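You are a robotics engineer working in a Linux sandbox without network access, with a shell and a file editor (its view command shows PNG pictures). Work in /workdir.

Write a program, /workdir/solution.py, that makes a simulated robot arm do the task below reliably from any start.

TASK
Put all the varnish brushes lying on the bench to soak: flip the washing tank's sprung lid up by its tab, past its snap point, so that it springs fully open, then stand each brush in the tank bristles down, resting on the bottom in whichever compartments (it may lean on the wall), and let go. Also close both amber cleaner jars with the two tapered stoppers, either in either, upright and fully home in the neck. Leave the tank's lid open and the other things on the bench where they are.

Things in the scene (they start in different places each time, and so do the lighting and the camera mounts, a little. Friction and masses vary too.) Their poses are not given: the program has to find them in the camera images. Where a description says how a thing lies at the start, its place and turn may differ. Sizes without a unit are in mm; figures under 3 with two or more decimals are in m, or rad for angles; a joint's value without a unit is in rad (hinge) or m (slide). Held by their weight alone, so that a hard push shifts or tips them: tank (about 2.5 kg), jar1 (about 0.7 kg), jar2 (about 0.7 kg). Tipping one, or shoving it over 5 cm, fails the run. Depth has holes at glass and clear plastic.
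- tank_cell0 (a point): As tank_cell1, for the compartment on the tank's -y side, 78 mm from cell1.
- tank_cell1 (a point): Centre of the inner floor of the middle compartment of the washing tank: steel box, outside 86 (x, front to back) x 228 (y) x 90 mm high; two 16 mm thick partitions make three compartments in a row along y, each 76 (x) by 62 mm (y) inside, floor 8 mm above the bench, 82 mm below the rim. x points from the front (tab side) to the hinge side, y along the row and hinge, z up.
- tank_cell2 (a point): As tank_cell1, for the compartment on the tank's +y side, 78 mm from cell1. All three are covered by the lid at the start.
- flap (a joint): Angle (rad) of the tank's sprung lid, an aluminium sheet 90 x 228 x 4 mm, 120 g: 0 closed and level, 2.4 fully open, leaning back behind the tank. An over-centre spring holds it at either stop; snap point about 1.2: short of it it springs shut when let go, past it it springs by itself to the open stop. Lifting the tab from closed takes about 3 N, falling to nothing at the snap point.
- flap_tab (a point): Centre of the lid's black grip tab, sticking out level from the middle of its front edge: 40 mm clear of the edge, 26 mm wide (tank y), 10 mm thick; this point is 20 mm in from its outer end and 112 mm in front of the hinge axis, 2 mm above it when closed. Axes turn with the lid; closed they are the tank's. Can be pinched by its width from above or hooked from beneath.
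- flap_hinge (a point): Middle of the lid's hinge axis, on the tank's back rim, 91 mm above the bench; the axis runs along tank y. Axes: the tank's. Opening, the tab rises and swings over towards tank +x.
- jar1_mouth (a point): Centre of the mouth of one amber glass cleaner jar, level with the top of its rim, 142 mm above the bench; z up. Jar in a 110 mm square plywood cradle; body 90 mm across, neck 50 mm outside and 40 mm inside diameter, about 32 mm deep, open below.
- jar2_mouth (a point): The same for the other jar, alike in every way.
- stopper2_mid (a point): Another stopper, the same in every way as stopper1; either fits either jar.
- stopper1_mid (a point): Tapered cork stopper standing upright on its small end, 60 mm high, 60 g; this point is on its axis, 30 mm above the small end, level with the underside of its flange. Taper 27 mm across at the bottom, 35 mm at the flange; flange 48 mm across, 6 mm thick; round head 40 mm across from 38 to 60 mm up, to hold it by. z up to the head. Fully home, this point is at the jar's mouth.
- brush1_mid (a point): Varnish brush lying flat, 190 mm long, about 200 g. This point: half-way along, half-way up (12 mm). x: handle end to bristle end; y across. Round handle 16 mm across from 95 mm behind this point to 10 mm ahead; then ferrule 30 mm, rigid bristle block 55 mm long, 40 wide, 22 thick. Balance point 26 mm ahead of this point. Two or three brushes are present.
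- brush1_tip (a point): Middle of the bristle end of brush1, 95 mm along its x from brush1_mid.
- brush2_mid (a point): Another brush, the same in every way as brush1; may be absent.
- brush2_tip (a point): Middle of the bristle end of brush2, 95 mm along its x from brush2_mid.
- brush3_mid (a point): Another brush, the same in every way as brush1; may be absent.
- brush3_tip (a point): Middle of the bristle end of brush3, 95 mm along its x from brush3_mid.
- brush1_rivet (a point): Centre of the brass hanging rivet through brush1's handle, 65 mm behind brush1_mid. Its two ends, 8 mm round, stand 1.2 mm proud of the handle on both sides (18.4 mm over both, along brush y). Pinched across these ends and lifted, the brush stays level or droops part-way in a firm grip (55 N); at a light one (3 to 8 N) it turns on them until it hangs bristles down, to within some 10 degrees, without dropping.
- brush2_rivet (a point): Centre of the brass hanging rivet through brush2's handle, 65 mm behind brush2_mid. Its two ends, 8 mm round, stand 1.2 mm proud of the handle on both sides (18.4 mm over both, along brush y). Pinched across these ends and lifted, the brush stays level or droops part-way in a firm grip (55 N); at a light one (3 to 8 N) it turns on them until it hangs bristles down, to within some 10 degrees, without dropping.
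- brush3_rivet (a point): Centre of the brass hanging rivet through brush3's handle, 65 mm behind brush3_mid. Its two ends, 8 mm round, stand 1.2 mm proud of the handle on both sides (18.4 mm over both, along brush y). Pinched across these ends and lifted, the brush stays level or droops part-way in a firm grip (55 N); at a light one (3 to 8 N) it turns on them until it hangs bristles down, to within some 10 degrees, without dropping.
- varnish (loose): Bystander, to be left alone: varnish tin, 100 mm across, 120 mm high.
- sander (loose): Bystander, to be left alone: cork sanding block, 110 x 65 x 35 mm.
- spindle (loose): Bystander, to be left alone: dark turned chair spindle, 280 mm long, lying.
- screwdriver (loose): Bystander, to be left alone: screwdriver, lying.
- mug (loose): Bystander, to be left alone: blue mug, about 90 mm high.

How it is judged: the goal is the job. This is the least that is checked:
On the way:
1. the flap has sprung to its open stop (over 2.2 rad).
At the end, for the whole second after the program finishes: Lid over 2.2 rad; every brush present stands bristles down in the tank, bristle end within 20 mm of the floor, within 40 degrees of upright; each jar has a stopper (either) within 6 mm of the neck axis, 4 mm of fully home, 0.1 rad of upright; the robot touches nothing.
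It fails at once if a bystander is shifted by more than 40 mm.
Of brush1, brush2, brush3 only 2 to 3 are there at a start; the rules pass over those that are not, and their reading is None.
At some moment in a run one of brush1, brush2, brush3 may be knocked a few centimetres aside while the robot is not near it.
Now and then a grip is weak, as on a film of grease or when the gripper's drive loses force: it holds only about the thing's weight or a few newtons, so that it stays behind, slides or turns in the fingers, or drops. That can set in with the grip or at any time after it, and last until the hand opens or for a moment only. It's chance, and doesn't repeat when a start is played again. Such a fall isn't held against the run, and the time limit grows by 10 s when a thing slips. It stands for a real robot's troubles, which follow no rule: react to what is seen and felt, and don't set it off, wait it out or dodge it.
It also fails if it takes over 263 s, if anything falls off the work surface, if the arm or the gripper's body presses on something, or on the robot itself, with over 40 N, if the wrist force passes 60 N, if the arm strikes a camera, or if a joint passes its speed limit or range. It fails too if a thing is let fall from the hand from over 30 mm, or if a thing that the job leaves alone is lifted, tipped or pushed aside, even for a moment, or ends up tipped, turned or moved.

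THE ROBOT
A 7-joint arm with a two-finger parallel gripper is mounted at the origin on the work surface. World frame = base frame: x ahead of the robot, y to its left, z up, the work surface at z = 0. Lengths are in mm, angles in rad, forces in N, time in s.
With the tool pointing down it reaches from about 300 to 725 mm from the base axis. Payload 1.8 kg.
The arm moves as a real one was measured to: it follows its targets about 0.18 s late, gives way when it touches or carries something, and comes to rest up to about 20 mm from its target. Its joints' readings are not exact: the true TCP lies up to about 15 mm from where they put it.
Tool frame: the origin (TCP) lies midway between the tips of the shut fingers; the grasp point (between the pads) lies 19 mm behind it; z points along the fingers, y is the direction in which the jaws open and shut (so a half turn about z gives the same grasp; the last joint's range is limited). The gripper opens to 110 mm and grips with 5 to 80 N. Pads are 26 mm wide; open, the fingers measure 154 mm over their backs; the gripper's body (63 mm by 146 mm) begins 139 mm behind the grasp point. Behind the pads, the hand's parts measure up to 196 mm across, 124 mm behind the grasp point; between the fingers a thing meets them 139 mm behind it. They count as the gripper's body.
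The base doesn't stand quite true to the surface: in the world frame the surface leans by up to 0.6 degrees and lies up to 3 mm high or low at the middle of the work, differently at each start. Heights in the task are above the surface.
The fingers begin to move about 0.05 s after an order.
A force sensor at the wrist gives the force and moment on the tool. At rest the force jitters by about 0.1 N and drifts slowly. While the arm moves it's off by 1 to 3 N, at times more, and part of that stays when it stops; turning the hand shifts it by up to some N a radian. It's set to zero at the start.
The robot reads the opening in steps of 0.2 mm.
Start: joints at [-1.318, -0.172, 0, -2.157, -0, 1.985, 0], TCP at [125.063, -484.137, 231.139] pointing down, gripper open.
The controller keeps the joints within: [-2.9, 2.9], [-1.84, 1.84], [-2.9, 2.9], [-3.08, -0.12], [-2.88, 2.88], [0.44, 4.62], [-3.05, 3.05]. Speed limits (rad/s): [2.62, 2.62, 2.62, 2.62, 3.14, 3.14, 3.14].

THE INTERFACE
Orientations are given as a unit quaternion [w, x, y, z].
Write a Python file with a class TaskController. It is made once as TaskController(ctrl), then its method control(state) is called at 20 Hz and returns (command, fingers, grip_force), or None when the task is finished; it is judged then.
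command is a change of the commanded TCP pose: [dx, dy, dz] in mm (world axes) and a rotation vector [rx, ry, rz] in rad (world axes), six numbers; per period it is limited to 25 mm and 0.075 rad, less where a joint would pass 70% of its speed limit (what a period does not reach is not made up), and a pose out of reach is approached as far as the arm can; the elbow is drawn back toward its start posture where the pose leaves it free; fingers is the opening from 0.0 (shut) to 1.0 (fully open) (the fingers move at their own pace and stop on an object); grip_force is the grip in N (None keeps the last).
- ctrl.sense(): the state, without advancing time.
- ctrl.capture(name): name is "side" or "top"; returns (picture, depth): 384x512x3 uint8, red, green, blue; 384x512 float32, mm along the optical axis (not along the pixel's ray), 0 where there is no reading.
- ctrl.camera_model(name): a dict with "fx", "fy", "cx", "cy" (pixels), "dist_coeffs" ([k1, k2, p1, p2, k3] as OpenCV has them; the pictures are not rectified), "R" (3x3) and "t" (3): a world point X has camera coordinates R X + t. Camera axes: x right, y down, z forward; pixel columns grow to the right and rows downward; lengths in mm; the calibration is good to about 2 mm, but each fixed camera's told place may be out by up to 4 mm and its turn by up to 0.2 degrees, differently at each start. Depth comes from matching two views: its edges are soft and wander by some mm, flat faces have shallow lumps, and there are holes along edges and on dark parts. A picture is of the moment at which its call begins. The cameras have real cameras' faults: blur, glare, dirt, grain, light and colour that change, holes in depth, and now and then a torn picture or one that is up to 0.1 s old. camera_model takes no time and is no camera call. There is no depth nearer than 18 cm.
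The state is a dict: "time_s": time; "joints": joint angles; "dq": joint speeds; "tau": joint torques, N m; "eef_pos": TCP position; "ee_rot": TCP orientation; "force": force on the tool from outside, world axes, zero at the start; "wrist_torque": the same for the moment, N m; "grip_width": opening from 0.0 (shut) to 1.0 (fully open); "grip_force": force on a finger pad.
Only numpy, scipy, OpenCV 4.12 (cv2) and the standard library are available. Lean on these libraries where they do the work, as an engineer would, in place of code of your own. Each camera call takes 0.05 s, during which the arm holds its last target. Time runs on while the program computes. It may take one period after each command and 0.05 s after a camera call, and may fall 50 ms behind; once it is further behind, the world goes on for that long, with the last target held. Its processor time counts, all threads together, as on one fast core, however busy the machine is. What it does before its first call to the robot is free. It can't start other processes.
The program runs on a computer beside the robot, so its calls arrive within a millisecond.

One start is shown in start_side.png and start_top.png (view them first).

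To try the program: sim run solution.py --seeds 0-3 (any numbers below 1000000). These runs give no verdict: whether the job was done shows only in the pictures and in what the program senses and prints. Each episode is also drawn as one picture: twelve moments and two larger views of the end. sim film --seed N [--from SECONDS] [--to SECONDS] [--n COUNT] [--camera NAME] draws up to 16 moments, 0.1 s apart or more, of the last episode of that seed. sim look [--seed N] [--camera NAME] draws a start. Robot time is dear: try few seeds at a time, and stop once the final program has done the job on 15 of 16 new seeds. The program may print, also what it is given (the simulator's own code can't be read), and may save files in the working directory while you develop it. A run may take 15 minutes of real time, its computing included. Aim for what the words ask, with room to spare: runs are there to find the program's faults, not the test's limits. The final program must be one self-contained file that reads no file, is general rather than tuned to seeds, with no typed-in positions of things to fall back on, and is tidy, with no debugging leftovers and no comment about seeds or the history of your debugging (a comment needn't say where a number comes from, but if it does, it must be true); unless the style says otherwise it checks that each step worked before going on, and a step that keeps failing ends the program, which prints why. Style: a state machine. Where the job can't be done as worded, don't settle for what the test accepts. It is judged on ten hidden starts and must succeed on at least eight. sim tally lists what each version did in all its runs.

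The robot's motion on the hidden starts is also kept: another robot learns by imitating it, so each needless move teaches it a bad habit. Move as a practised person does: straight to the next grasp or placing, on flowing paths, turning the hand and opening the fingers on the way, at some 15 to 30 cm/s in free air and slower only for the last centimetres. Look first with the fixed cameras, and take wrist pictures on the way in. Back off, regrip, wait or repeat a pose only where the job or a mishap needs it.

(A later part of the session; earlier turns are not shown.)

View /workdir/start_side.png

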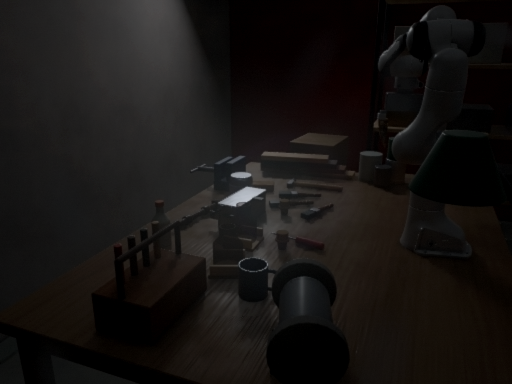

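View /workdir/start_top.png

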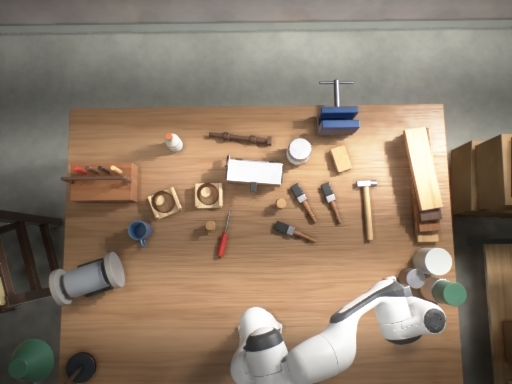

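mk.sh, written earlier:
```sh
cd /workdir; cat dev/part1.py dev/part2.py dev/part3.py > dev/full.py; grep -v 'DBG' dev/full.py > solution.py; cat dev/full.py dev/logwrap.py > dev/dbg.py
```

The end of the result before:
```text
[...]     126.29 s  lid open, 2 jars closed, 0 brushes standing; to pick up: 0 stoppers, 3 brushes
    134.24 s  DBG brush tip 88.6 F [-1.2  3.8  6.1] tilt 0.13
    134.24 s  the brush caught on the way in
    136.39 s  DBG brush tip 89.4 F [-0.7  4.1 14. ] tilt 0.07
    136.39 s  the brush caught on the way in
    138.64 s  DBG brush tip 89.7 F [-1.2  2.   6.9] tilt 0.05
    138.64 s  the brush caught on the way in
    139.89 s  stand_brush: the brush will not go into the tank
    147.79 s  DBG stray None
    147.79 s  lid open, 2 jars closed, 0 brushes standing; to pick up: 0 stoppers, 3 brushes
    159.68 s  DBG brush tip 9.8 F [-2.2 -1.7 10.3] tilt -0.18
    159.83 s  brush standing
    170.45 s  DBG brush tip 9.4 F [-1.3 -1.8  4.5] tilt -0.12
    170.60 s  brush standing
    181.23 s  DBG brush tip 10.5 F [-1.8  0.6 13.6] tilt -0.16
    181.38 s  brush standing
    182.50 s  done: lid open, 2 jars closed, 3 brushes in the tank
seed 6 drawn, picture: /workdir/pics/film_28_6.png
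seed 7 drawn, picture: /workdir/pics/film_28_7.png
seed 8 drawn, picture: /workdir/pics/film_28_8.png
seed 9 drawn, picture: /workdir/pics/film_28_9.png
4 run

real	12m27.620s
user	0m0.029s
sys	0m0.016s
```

```bash
cd /workdir && wc -l dev/part*.py solution.py && cat dev/part3.py
```

```bash
cd /workdir && cat dev/part1.py
```

```bash
cd /workdir && cat dev/part2.py; cat dev/dropwrap.py dev/mk.sh; sim tally
```

```text
   628 dev/part1.py
   203 dev/part2.py
   834 dev/part3.py
  1654 solution.py
  3319 total
# ---------------------------------------------------------------- the task

FAST, GENTLE, SLOW, FEEL = 220.0, 150.0, 80.0, 35.0    # mm/s
TAB_GRIP, STOPPER_GRIP, PIVOT_GRIP, CARRY_GRIP = 15.0, 30.0, 5.5, 40.0    # N
TAB_RADIUS, LID_RELEASE = 116.0, 1.55
SLIP_ALLOWANCE = 25.0
MAX_MISHAPS = 5
# Where to try next, across and along the side camera's line of sight, when a stopper lands on the rim.
RIM_SEARCH = [(0, 0), (0, 7), (0, -7), (7, 0), (-7, 0), (6, 11), (-6, 11), (-6, -11), (6, -11)]


class Mishap(Exception):
    """A step did not work; the scene is looked at again and the step repeated."""


class WeakGrip(Exception):
    """The grip failed while the thing had hardly left its place, so it can be taken again there."""


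class BrushMoved(Exception):
    """The brush that the hand is heading for, or its neighbour, is no longer where it was."""


class Hold:
    """A thing between the fingers; notices from the jaws when it slides or is gone."""

    def __init__(self, name, least_width, arm, grip_state, put_back=None):
        self.name, self.least_width, self.grip_state, self.put_back = name, least_width, grip_state, put_back
        self.origin, self.carried = arm.goal, 0.0
        self.readings = deque(maxlen=5)
        self.slipped = False

    def check(self, arm):
        self.carried = max(self.carried, np.linalg.norm(arm.position - self.origin[:3]))
        self.readings.append((arm.grip, arm.width))
        grips, widths = np.transpose(self.readings)
        lost = arm.width < self.least_width
        weak = arm.state["grip_force"] < 0.5 * grips.min()
        if (lost and self.carried < 35) or (weak and self.carried < 10):
            raise WeakGrip
        if lost:
            raise Mishap(f"lost hold of the {self.name}")
        steady = len(grips) == self.readings.maxlen and np.ptp(grips) == 0
        self.slipped |= weak or (steady and abs(widths[-1] - widths[-2]) > 0.8)


def best_of(options, score, enough):
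    """The first option that scores enough, or else the best."""
    scores = []
    for option in options:
        scores.append(score(option))
        if scores[-1] >= enough:
            break
    return options[int(np.argmax(scores))]


def raised(pose, height):
    return pose + (0, 0, height, 0, 0)


class TaskController:
    """State machine.  A state is a generator: it yields once per control period and returns the next state.

    survey
    reach_tab -> lift_lid
    reach_stopper -> take_stopper -> seat_stopper    for each jar
    reach_brush -> lift_brush -> stand_brush         for each brush
    finish

    A grip that fails at lift-off leads to regrip.  Any other mishap leads to recover, which looks again and
    returns to what is left to do.  A state that keeps failing ends the program.
    """

    def __init__(self, ctrl):
        self.ctrl = ctrl
        self.top, self.side = Camera(ctrl.camera_model("top")), Camera(ctrl.camera_model("side"))
        self.calibration = Calibration(self.top, self.side)
        self.obstacles = Obstacles(np.zeros(GRID.shape[:2], np.float32))
        self.arm = self.bench = self.tank = None
        self.jars, self.glass = [], []
        self.stoppers, self.brushes = [], []    # those still to be picked up
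        self.stray = None    # the Rivet of a dropped brush that does not lie flat
        self.brush_count, self.last_grip_yaw = 0, 0.0
        self.lid_open = False
        self.closed_jars, self.filled_cells = set(), set()
        self.fixtures = None    # the heights in each pixel at the start, less the stoppers and brushes
        self.ground = None    # the latest heights that the top camera saw in each pixel
        self.target = self.hold = None
        self.load, self.load_tilt = np.zeros(3), 0.0    # how the held thing sits in the tool frame
        self.pending_check = None    # (place, test, complaint), made once the hand has moved out of the way
        self.mishaps = Counter()
        self.next_picture = 0.0
        self.machine = self.run()

    def control(self, state):
        if self.arm is None:
            self.arm = Arm(state, self.calibration)
        self.arm.sense(state)
        if next(self.machine, "finished") == "finished":
            return None
        return self.arm.command(self.ctrl.sense()["time_s"])

    def run(self):
        state = self.survey
        while state is not None:
            try:
                state = yield from state()
            except (Mishap, WeakGrip) as trouble:
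                weak = isinstance(trouble, WeakGrip)
                self.say(f"{state.__name__}: {f'weak grip on the {self.hold.name}' if weak else trouble}")
                self.mishaps[state.__name__] += 1
                if self.mishaps[state.__name__] > MAX_MISHAPS:
                    self.say(f"giving up: {state.__name__} keeps failing")
                    return
                state = self.regrip if weak else self.recover

    def next_job(self):
        if not self.lid_open:
            return self.reach_tab
        if len(self.closed_jars) < 2 and self.stoppers:
            return self.reach_stopper
        if len(self.filled_cells) < 3 and (self.stray or self.brushes):
            return self.reach_stray if self.stray else self.reach_brush
        return self.finish

    @property
    def now(self):
        return self.arm.state["time_s"]

    def say(self, message):
        print(f"{self.now:6.2f} s  {message}")

    # ------------------------------------------------------------ the scene

    def tank_point(self, local):
        return place(local, np.r_[self.tank[:2], 0], self.tank[2])

    def lid_points(self, angle, radii, ys):
        return self.tank_point([(HINGE_X - r * np.cos(angle), y, HINGE_Z + r * np.sin(angle))
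                                for r in radii for y in ys])

    def cell_point(self, cell):
        return self.tank_point([0, (cell - 1) * CELL_PITCH, TANK_FLOOR])

    def mark_known_obstacles(self):
        """Adds what the top camera's depth does not show, or did not at the last look."""
        self.glass = [lathe((0, 48), (90, 48), (JAR_MOUTH + 3, 28)) + np.r_[jar, 0] for jar in self.jars]
        for i, jar in enumerate(self.jars):
            self.obstacles.add_post(jar, 48, 105)
            self.obstacles.add_post(jar, 28, JAR_MOUTH + STOPPER_SHANK * (i in self.closed_jars))
        for cell in self.filled_cells:
            self.obstacles.add_post(self.cell_point(cell), 18, 198)
        if self.lid_open:
            self.obstacles.add(self.lid_points(LID_OPEN, range(0, 93, 4), range(-114, 115, 4)))
            self.obstacles.add(self.lid_points(LID_OPEN, range(92, 133, 4), range(-12, 13, 4)))

    # ------------------------------------------------------------ looking

    def look_down(self, count):
        return TopView(self.top, [self.ctrl.capture("top") for _ in range(count)], self.bench)

    def look_from_side(self, count):
        return merge_depths([self.ctrl.capture("side")[1] for _ in range(count)])

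    def find_hand(self, state, depth):
        """Corrects the calibration by a side picture; returns the TCP and the rotation as that camera has them."""
        tcp, rotation = np.asarray(state["eef_pos"]), Rotation.from_quat(state["ee_rot"], scalar_first=True)
        centre = tcp + rotation.apply([0, 0, -130])
        expected = self.calibration.hand_in_side(state["joints"], centre) @ self.calibration.errors
        ignore = WRIST_SOLIDS + [lathe((60, 32), (-25, 32))] * (self.hold is not None)
        solids, ignore = ([rotation.apply(s) + tcp + expected for s in group]
                          for group in (hand_solids(state["grip_width"] * JAW_SPAN), ignore))
        shift = locate(self.side, depth, solids, ignore + self.glass)
        if shift is not None:
            smear = 0.03 * abs(self.side.sight_axes(centre) @ self.arm.velocity)    # the picture may be a little old
            sigmas = np.hypot([2.0, 5.0 if self.hold else 2.5, 6.0], smear)
            self.calibration.saw_hand(state["joints"], centre, expected + shift, sigmas)
        return tcp + self.calibration.hand_in_side(state["joints"], tcp) @ self.calibration.errors, rotation

    def watch_hand(self, see_load=None):
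        """Now and then takes a side picture in passing, for the calibration and for see_load(depth, tcp, rotation)."""
        if self.now >= self.next_picture:
            self.next_picture = self.now + 0.45
            state, depth = self.ctrl.sense(), self.ctrl.capture("side")[1]
            tcp, rotation = self.find_hand(state, depth)
            if see_load:
                see_load(depth, tcp, rotation)

    def shows(self, depth, points):
        """Whether the side camera finds something at most of these points of the scene, or cannot tell."""
        points = points + self.calibration.thing_in_side(points.mean(0))
        u, v = self.side.project(points).round().astype(int).clip(0, (511, 383)).T
        beyond = depth[v, u] - self.side.depth_of(points)
        return np.sum(beyond > 35) <= np.sum(abs(beyond) <= 35)

    def sees_lid_open(self, depth):
        return self.shows(depth, self.lid_points(LID_OPEN, (45, 60, 75), range(-90, 91, 10)))

    def sees_stopper_home(self, depth, jar):
        """Whether a stopper's head stands on a jar, no higher than it does when fully home."""
        mouth = np.r_[self.jars[jar], JAR_MOUTH]
        seen_at = mouth + self.calibration.thing_in_side(mouth)
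        solids = [s + seen_at - STOPPER_SHANK * UP for s in STOPPER_SOLIDS[1:]]
        shift = locate(self.side, depth, solids, [lathe((-60, 40), (-8, 30)) + seen_at])
        self.say(f"DBG home {jar} {None if shift is None else (self.side.sight_axes(mouth) @ shift).round(1)}")
        if shift is None:
            return self.shows(depth, lathe((12, 10), (22, 10)) + mouth)
        return self.side.sight_axes(mouth)[1] @ shift > -3.5

    def in_tank_frame(self, camera, depth, cell):
        """The points that a camera sees above the tank, from the middle of a compartment's floor."""
        floor = self.cell_point(cell)
        if camera is self.side:
            floor = floor + self.calibration.thing_in_side(floor)
        window = camera.window(floor + lathe((80, 130), (195, 130)), 0)
        return place(camera.cloud(depth, window).reshape(-1, 3) - floor, 0, -self.tank[2]).T

    def sees_brush_standing(self, depth, cell):
        """Whether a handle rises from a compartment, upright or leaning; it may be behind another."""
        x, y, z = self.in_tank_frame(self.side, depth, cell)
        spread = 36 + 0.6 * (z - 82)
        inside = (abs(x) < np.minimum(spread, 70)) & (abs(y) < spread) & (z > 115) & (z < 160)
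        self.say(f"DBG handle {cell} {inside.sum()}")
        return inside.sum() > 10 or self.shows(depth, self.cell_point(cell) + np.outer(range(115, 160, 4), UP))

    def cell_looks_filled(self, view, cell):
        """Whether something stands in the middle of a compartment, seen from above."""
        x, y, z = self.in_tank_frame(self.top, view.depth, cell)
        inside = (abs(x) < 24) & (abs(y) < 19) & (z < ARM_ABOVE)
        self.say(f"DBG filled {cell} {inside.sum()} {np.sum(inside & (z > 30))}")
        return np.sum(inside & (z > 30)) > max(0.55 * inside.sum(), 20)

    def known_things(self, view):
        """The pixels of a view that show the stoppers and the brushes still on the bench."""
        things = [self.top.footprint(BRUSH, brush) for brush in self.brushes]
        things += [np.linalg.norm(self.top.on_level(s.mid[2]) - s.mid[:2], axis=-1) < 42 for s in self.stoppers]
        return np.any(things + [np.zeros(view.height.shape, bool)], 0)

    def find_stray(self, view):
        """Looks for a dropped brush among all that has risen since the start and is nothing else."""
        points = self.top.cloud(view.depth)
        x, y, _ = place(points.reshape(-1, 3) - np.r_[self.tank[:2], 0], 0, -self.tank[2]).T.reshape(3, *view.z.shape)
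        known = (self.known_things(view) & (view.height < 65)) | ((x > 40) & (x < 165) & (abs(y) < 135))    # the lid
        for cell in self.filled_cells:
            known |= (abs(x) < 75) & (abs(y - (cell - 1) * CELL_PITCH) < 60) & (view.height > TANK_RIM)
        for jar in self.jars:
            known |= np.linalg.norm(points[..., :2] - jar, axis=-1) < 50
        reachable = abs(np.linalg.norm(points[..., :2], axis=-1) - np.mean(REACH)) < np.ptp(REACH) / 2 + 60
        risen = ndimage.binary_opening(view.height - self.fixtures > 10, np.ones((2, 2)))
        return view.stray_brush(risen & reachable & ~known)

    def remember(self, view):
        self.ground = np.where(view.in_view(), view.height, np.nan if self.ground is None else self.ground)
        self.obstacles.refresh(view)
        self.mark_known_obstacles()

    def update_brushes(self, view):
        """The brushes that a view shows on the bench, and the known ones that the arm hides in it."""
        found = view.brushes()
        hidden = [b for b in self.brushes if all(np.linalg.norm(on_brush(b, 52) - on_brush(f, 52)) > 36 for f in found)
                  and view.fit(BRUSH, b)[2] < 0.85 and not view.changed(self.ground, on_brush(b, 0), 90)]
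        self.brushes = (found + hidden)[:3 - len(self.filled_cells)]
        self.brush_count = min(max(self.brush_count, len(found) + len(self.filled_cells)), 3)
        self.remember(view)

    # ------------------------------------------------------------ moving

    def nearest_yaw(self, yaw, position):
        """Of the yaws that give the same grasp, the least turn that suits the last joint."""
        options = yaw + np.pi * np.arange(-4, 5)
        options = options[abs(options - np.arctan2(position[1], position[0])) < 2.4]
        return options[abs(options - self.arm.goal[3]).argmin()]

    def head_for(self, goal, hang=0.0):
        """Queues the free path to a pose, which is reached from straight above."""
        self.arm.go(self.obstacles.route(self.arm.goal, goal, hang), FAST)
        self.arm.go([goal], GENTLE)

    def effort(self, *goals, hang=0.0):
        """How far the joints would turn on the way through some poses; infinite if they cannot."""
        poses = [self.arm.goal]
        for goal in goals:
            poses += self.obstacles.route(poses[-1], goal, hang) + [goal]
        return joint_travel(self.arm.state["joints"], poses)

    def follow(self, watch=None, until=None):
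        """Runs through the queued waypoints, by default until the last is about to be reached."""
        arm = self.arm
        while not (until() if until else not arm.waypoints):
            if np.linalg.norm(arm.force) > 18:
                arm.halt()
                arm.go([arm.goal + np.r_[10 * arm.force / np.linalg.norm(arm.force), 0, 0]], SLOW)
                yield from self.wait(0.7)
                raise Mishap("ran into something")
            if self.hold:
                self.hold.check(arm)
            if self.pending_check and np.linalg.norm(arm.position - self.pending_check[0]) > 70:
< truncated lines 303-556 >
...):
            frame = rotation * Rotation.from_euler("y", self.load_tilt + np.pi)
            solids = [frame.apply(s) + tcp + rotation.apply(self.load) for s in STOPPER_SOLIDS]
            fingers = [rotation.apply(s) + tcp for s in hand_solids(arm.width)]
            shift = locate(self.side, depth, solids, fingers + self.glass, search=10, slack=28.0)
            if shift is not None:
                sightings.append(self.load + rotation.inv().apply(sight[:2].T @ sight[:2] @ shift) * (1, 0, 1))
                change = np.median(sightings, 0) - as_picked
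                self.load = as_picked + change * (1.0 if np.linalg.norm(change) > 6 else 0.6)
            self.say(f"DBG stopper {None if shift is None else (sight @ shift).round(1)} load {self.load.round(1)} v {arm.pace:.0f}")

        yield from self.carry_to(lambda: end_at(mouth + 20 * UP, yaw), max(self.load[2], 25), see_stopper, sightings)
        for across, along in RIM_SEARCH:
            aim = mouth + (across * sight[0] + along * sight[2]) * (1, 1, 0)
            arm.go([end_at(aim + 8 * UP, yaw)], SLOW)
            yield from self.follow()
            arm.zero_force()
            rim_level = end_at(mouth, yaw)[2]

            def slide_in():
                if arm.position[2] < rim_level - 5:
                    arm.give = np.eye(3)[:2]
                    if abs(tilt) > 0.1:    # taken lying, it may sit askew: the neck can turn it in a light grip
                        arm.grip = 8.0

            yield from self.feel_down(min(rim_level - STOPPER_SHANK - 10, JAR_MOUTH + 3), FEEL, 4.0, slide_in)
            arm.stiffen()
            self.say(f"DBG depth {rim_level - arm.position[2]:.1f} pos {np.round(arm.position + arm.rotation.apply(self.load) - mouth,1)} F {arm.force.round(1)}")
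            if rim_level - arm.position[2] > 11:
                break
            self.say("the stopper landed on the rim")
            arm.go([raised(arm.goal, 8)], SLOW)
        else:
            raise Mishap("could not find the jar's mouth")

        yield from self.open_fingers(64)
        self.say("stopper seated")
        self.closed_jars.add(jar)
        self.mark_known_obstacles()
        if len(self.closed_jars) == 2:
            self.update_brushes(self.look_down(2))
        self.pending_check = (arm.position, lambda d: self.sees_stopper_home(d, jar), "the stopper is not home")
        arm.go([arm.goal - np.r_[40 * attitude(yaw, tilt).apply(UP), 0, 0]], GENTLE)
        return self.next_job()

    def rivet_grasp(self, brush):
        """The roomiest way to pinch a brush's rivet: hand pose, opening, and the room it leaves."""
        others = self.obstacles.without(on_brush(brush, -95), on_brush(brush, 10), 18)
        for other in self.brushes:
            if other is not brush:
                others.add(place([(x, y, 20) for x in range(-95, 11, 3) for y in (-5, 0, 5)],
                                 np.r_[other[:2], 0], other[2]))
        yaw = self.nearest_yaw(brush[2], on_brush(brush, -RIVET_BACK))
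        options = [(np.r_[on_brush(brush, along - RIVET_BACK)[:2], 1, yaw, 0], opening)
                   for along in (0, 5, -5) for opening in (46, 38, 30)]
        pose, opening = best_of(options, lambda o: others.clearance(*o) + 0.2 * (o[1] - 46), 5)
        return pose, opening, others.clearance(pose, opening)

    def reach_brush(self):
        """Brings the fingertips down either side of the rivet until they feel the bench."""
        arm = self.arm
        self.brushes.sort(key=lambda b: np.linalg.norm(on_brush(b, -RIVET_BACK) - arm.position))
        brush = best_of(self.brushes, lambda b: self.rivet_grasp(b)[2], 5)
        grasp, opening, room = self.rivet_grasp(brush)
        self.say(f"DBG room {room:.1f} opening {opening}")
        next_look = self.now + 1.3

        def mind_the_brush():
            """As long as the top camera sees it, makes sure that nothing has been moved there."""
            nonlocal next_look
            if self.now >= max(next_look, self.next_picture - 0.3):
                view = self.look_down(1)
                next_look = self.now + 0.6 if np.linalg.norm(arm.position - grasp[:3]) > 180 else np.inf
                if view.changed(self.ground, on_brush(brush, -20), 110):
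                    raise BrushMoved

        try:
            yield from self.approach(grasp, opening, mind_the_brush)
        except BrushMoved:
            self.say("a brush has been moved")
            arm.waypoints.clear()
            self.update_brushes(self.look_down(2))
            if len(self.brushes) + len(self.filled_cells) < self.brush_count:
                raise Mishap("cannot see where the brush went") from None
            return self.next_job()
        arm.go([raised(grasp, 12)], SLOW)
        if (yield from self.feel_down(-10, FEEL, 3.5, self.watch_hand)) and arm.position[2] > 10:
            raise Mishap("the fingers came down on something")
        self.say(f"DBG bench at {arm.position[2]:.1f} F {arm.force.round(1)} xy {(arm.position - grasp[:3]).round(1)}")
        self.calibration.touched(arm.state["joints"], arm.state["eef_pos"], UP, np.zeros(3), 1.5)
        arm.shift_to_calibration()
        arm.go([raised(arm.goal, 1.5)], FEEL)
        self.brushes = [b for b in self.brushes if b is not brush]
        self.ground[self.top.footprint(BRUSH, brush)] = np.nan
        self.target = Rivet(on_brush(brush, -RIVET_BACK), brush[2], 0.0)
        return self.lift_brush

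    def reach_stray(self):
        """Like reach_brush, for a dropped brush whose rivet may be off the bench."""
        (point, yaw, dip), self.stray = self.stray, None
        yaw = self.last_grip_yaw if yaw is None else yaw
        self.target = Rivet(point, yaw, dip)
        yield from self.reach_in(np.r_[point - 11 * UP, self.nearest_yaw(yaw, point), 0], 46)
        return self.lift_brush

    def lift_brush(self):
        """Pinches the rivet lightly and swings it up over the bristle end, which stays where it lies."""
        arm = self.arm
        (rivet, yaw, dip), start = self.target, arm.goal
        yield from self.close_fingers(PIVOT_GRIP)
        self.say(f"DBG brush width {arm.width:.1f} F {arm.force.round(1)}")
        if not 13 < arm.width < RIVET_WIDTH + 2:
            raise Mishap(f"missed the rivet (jaws at {arm.width:.1f} mm)")

        tip = rivet + RIVET_TO_TIP * (np.cos(dip) * heading(yaw) - np.sin(dip) * UP)
        arc = [start + np.r_[tip - rivet - RIVET_TO_TIP * (np.cos(a) * heading(yaw) - np.sin(a) * UP), 0, 0]
               for a in np.linspace(dip, max(dip, 1.45), 13)]

        def put_back():
            self.head_for(raised(arc[-1], 10), RIVET_TO_TIP)
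            yield from self.follow()
            arm.grip = PIVOT_GRIP
            arm.go(arc[:0:-1] + [raised(start, 5)], SLOW)
            yield from self.settle(6.0)

        self.hold = Hold("brush", 9, arm, self.lift_brush, put_back)
        lay_there = self.obstacles.without(rivet - 30 * np.cos(dip) * heading(yaw), tip, 27)
        self.obstacles = lay_there if dip == 0 or dip > 1.4 else self.obstacles
        self.load = np.array([0, 0, 1.5 - RIVET_Z])    # the rivet
        self.load_tilt = 0.13 * np.cos(yaw - start[3]) * (dip < 1.4)    # friction keeps the brush short of plumb
        arm.go(arc + [raised(arc[-1], 25)], 170)
        yield from self.follow()
        return self.stand_brush

    def stand_brush(self):
        """Grips firmly, leans the hand so that the brush is plumb, and lowers it onto the tank's floor."""
        arm = self.arm
        free = [c for c in range(3) if c not in self.filled_cells]
        cell = free[-1] if self.brushes else free[0]    # the far end first, so as not to pass over handles
        floor = self.cell_point(cell)
        yaw = self.nearest_yaw(self.tank[2] + np.pi / 2, floor)
        hang = RIVET_TO_TIP + self.load[2]
        sightings = deque(maxlen=5)

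        def see_brush(depth, tcp, rotation):
            swing = locate_swing(self.side, depth, tcp + rotation.apply(self.load), rotation, self.glass)
            if swing is not None:
                sightings.append(swing)
                self.load_tilt = np.median(sightings)
            self.say(f"DBG swing {swing} w {arm.width:.1f} z {arm.position[2]:.0f} yaw {arm.lead[3]:.2f}")

        def tip_at(z):
            tilt = -np.clip(self.load_tilt, -0.6, 0.6)
            return np.r_[floor[:2] - attitude(yaw, tilt).apply(self.load)[:2], z + hang, yaw, tilt]

        self.head_for(tip_at(TANK_RIM + 28), hang)
        yield from self.follow(until=lambda: arm.position[2] > hang + 20 or arm.arrived)
        arm.grip = CARRY_GRIP
        arm.waypoints.clear()
        yield from self.carry_to(lambda: tip_at(TANK_RIM + 28), hang, see_brush, sightings)
        for aside in (0, 12, -12):
            if abs(self.load_tilt) > 0.7:
                raise Mishap("the brush does not hang bristles down")
            floor = self.cell_point(cell) + aside * heading(self.tank[2])
            arm.go([tip_at(TANK_RIM + 20), tip_at(TANK_RIM + 10)], SLOW)
            yield from self.follow()
            arm.zero_force()
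            arm.go([tip_at(TANK_RIM - 15)], SLOW)
            arm.go([tip_at(TANK_FLOOR + 22)], 110)
            yield from self.feel_down(TANK_FLOOR + hang - 14, FEEL, 3.5)
            self.say(f"DBG brush tip {arm.position[2] - hang:.1f} F {arm.force.round(1)} tilt {arm.lead[4]:.2f}")
            if arm.position[2] - hang < TANK_FLOOR + 45:
                break
            self.say("the brush caught on the way in")
            arm.go([raised(arm.goal, 35)], SLOW)
            yield from self.settle(5.0)
            yield from self.study_load(see_brush, sightings)
        else:
            raise Mishap("the brush will not go into the tank")

        yield from self.open_fingers(46)
        self.say("brush standing")
        self.filled_cells.add(cell)
        self.update_brushes(self.look_down(2))
        self.pending_check = (arm.position, lambda d: self.sees_brush_standing(d, cell), "the brush is not standing")
        arm.go([raised(arm.goal, 60)], GENTLE)
        return self.next_job()

    def finish(self):
        yield from self.follow(until=lambda: self.arm.arrived)
        self.pending_check = None
        depth = self.look_from_side(3)
        jars = sum(self.sees_stopper_home(depth, jar) for jar in self.closed_jars)
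        brushes = sum(self.sees_brush_standing(depth, cell) for cell in self.filled_cells)
        if not self.sees_lid_open(depth) or jars < 2 or brushes < self.brush_count:
            raise Mishap(f"{jars} of 2 jars closed, {brushes} of {self.brush_count} brushes in the tank")
        self.say(f"done: lid open, 2 jars closed, {brushes} brushes in the tank")
        return None

    def regrip(self):
        """Returns to where the thing was taken, and opens the fingers for a fresh grip."""
        arm, hold = self.arm, self.hold
        self.hold = None
        arm.waypoints.clear()
        if len(arm.give):
            arm.stiffen()
        opening = hold.least_width + 36
        if arm.width < hold.least_width:
            yield from self.open_fingers(opening)
        arm.go([hold.origin], SLOW)
        yield from self.feel_down(hold.origin[2], SLOW, 5.0)
        if arm.position[2] > hold.origin[2] + 8:
            raise Mishap("the fingers came down on something")
        yield from self.open_fingers(opening)
        arm.go([hold.origin], FEEL)
        yield from self.settle(2.5)
        return hold.grip_state

    def recover(self):
        """Empties the hand, swings it out of the top camera's way and takes stock."""
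        arm = self.arm
        arm.waypoints.clear()
        if len(arm.give):
            arm.stiffen()
        self.pending_check, self.last_grip_yaw = None, arm.references[-1][3]
        if self.hold and self.hold.put_back and arm.width >= self.hold.least_width:
            yield from self.hold.put_back()
        yield from self.open_fingers(max(arm.opening, arm.width + 22))
        arm.go([raised(arm.goal, 30)], GENTLE)
        here = np.arctan2(arm.position[1], arm.position[0])
        away = 1 if len(self.closed_jars) == 2 else -1
        for azimuth in np.clip([here + 0.75 * away, away, -away], -1.1, 0.9):
            lookout = 400 * heading(azimuth) + 220 * UP
            self.head_for(np.r_[lookout, self.nearest_yaw(azimuth, lookout), 0], 30)
            yield from self.follow(until=lambda: arm.arrived)
            if self.take_stock():
                break
        else:
            if self.next_job() == self.finish:
                self.say("giving up: what is left to do cannot be found lying where it can be taken")
                return None
        return self.next_job()

    def take_stock(self):
        """Finds anew what is done and what is left; returns whether everything is accounted for."""
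        view, depth = self.look_down(6), self.look_from_side(3)
        shut_tank = view.tank()
        if shut_tank is not None:
            self.tank = shut_tank
        self.lid_open = shut_tank is None and self.sees_lid_open(depth)

        stoppers = []
        for i, jar in enumerate(self.jars):
            top = view.height_at(np.r_[jar, JAR_MOUTH + 32])
            if top > ARM_ABOVE:
                continue
            self.closed_jars.discard(i)
            if top < JAR_MOUTH:
                self.jars[i] = next((j for j in view.jars() if np.linalg.norm(j - jar) < 60), jar)
            elif self.sees_stopper_home(depth, i):
                self.closed_jars.add(i)
            else:
                stoppers.append(Stopper(np.r_[jar, top - STOPPER_SHANK], UP))
        wanted = 2 - len(self.closed_jars)
        if len(stoppers) < wanted:
            stoppers += view.stoppers(fallen_too=True)
            stoppers += [s for s in self.stoppers if view.fit(STOPPER, np.r_[s.mid[:2], 0])[2] < 0.7]
        self.stoppers = stoppers[:wanted]

        self.filled_cells = {c for c in self.filled_cells if self.sees_brush_standing(depth, c)}
        self.update_brushes(view)
        for cell in set(range(3)) - self.filled_cells:
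            missing = self.brush_count - len(self.brushes) - len(self.filled_cells)
            if missing > 0 and self.cell_looks_filled(view, cell) and self.sees_brush_standing(depth, cell):
                self.filled_cells.add(cell)
        self.mark_known_obstacles()
        missing = self.brush_count - len(self.brushes) - len(self.filled_cells)
        self.stray = self.find_stray(view) if missing > 0 else None
        brushes = len(self.brushes) + (self.stray is not None)
        self.say(f"DBG stray {self.stray}")
        self.say(f"lid {'open' if self.lid_open else 'shut'}, {len(self.closed_jars)} jars closed, "
                 f"{len(self.filled_cells)} brushes standing; to pick up: {len(self.stoppers)} stoppers, "
                 f"{brushes} brushes")
        return len(self.stoppers) == wanted and brushes + len(self.filled_cells) >= self.brush_count
```

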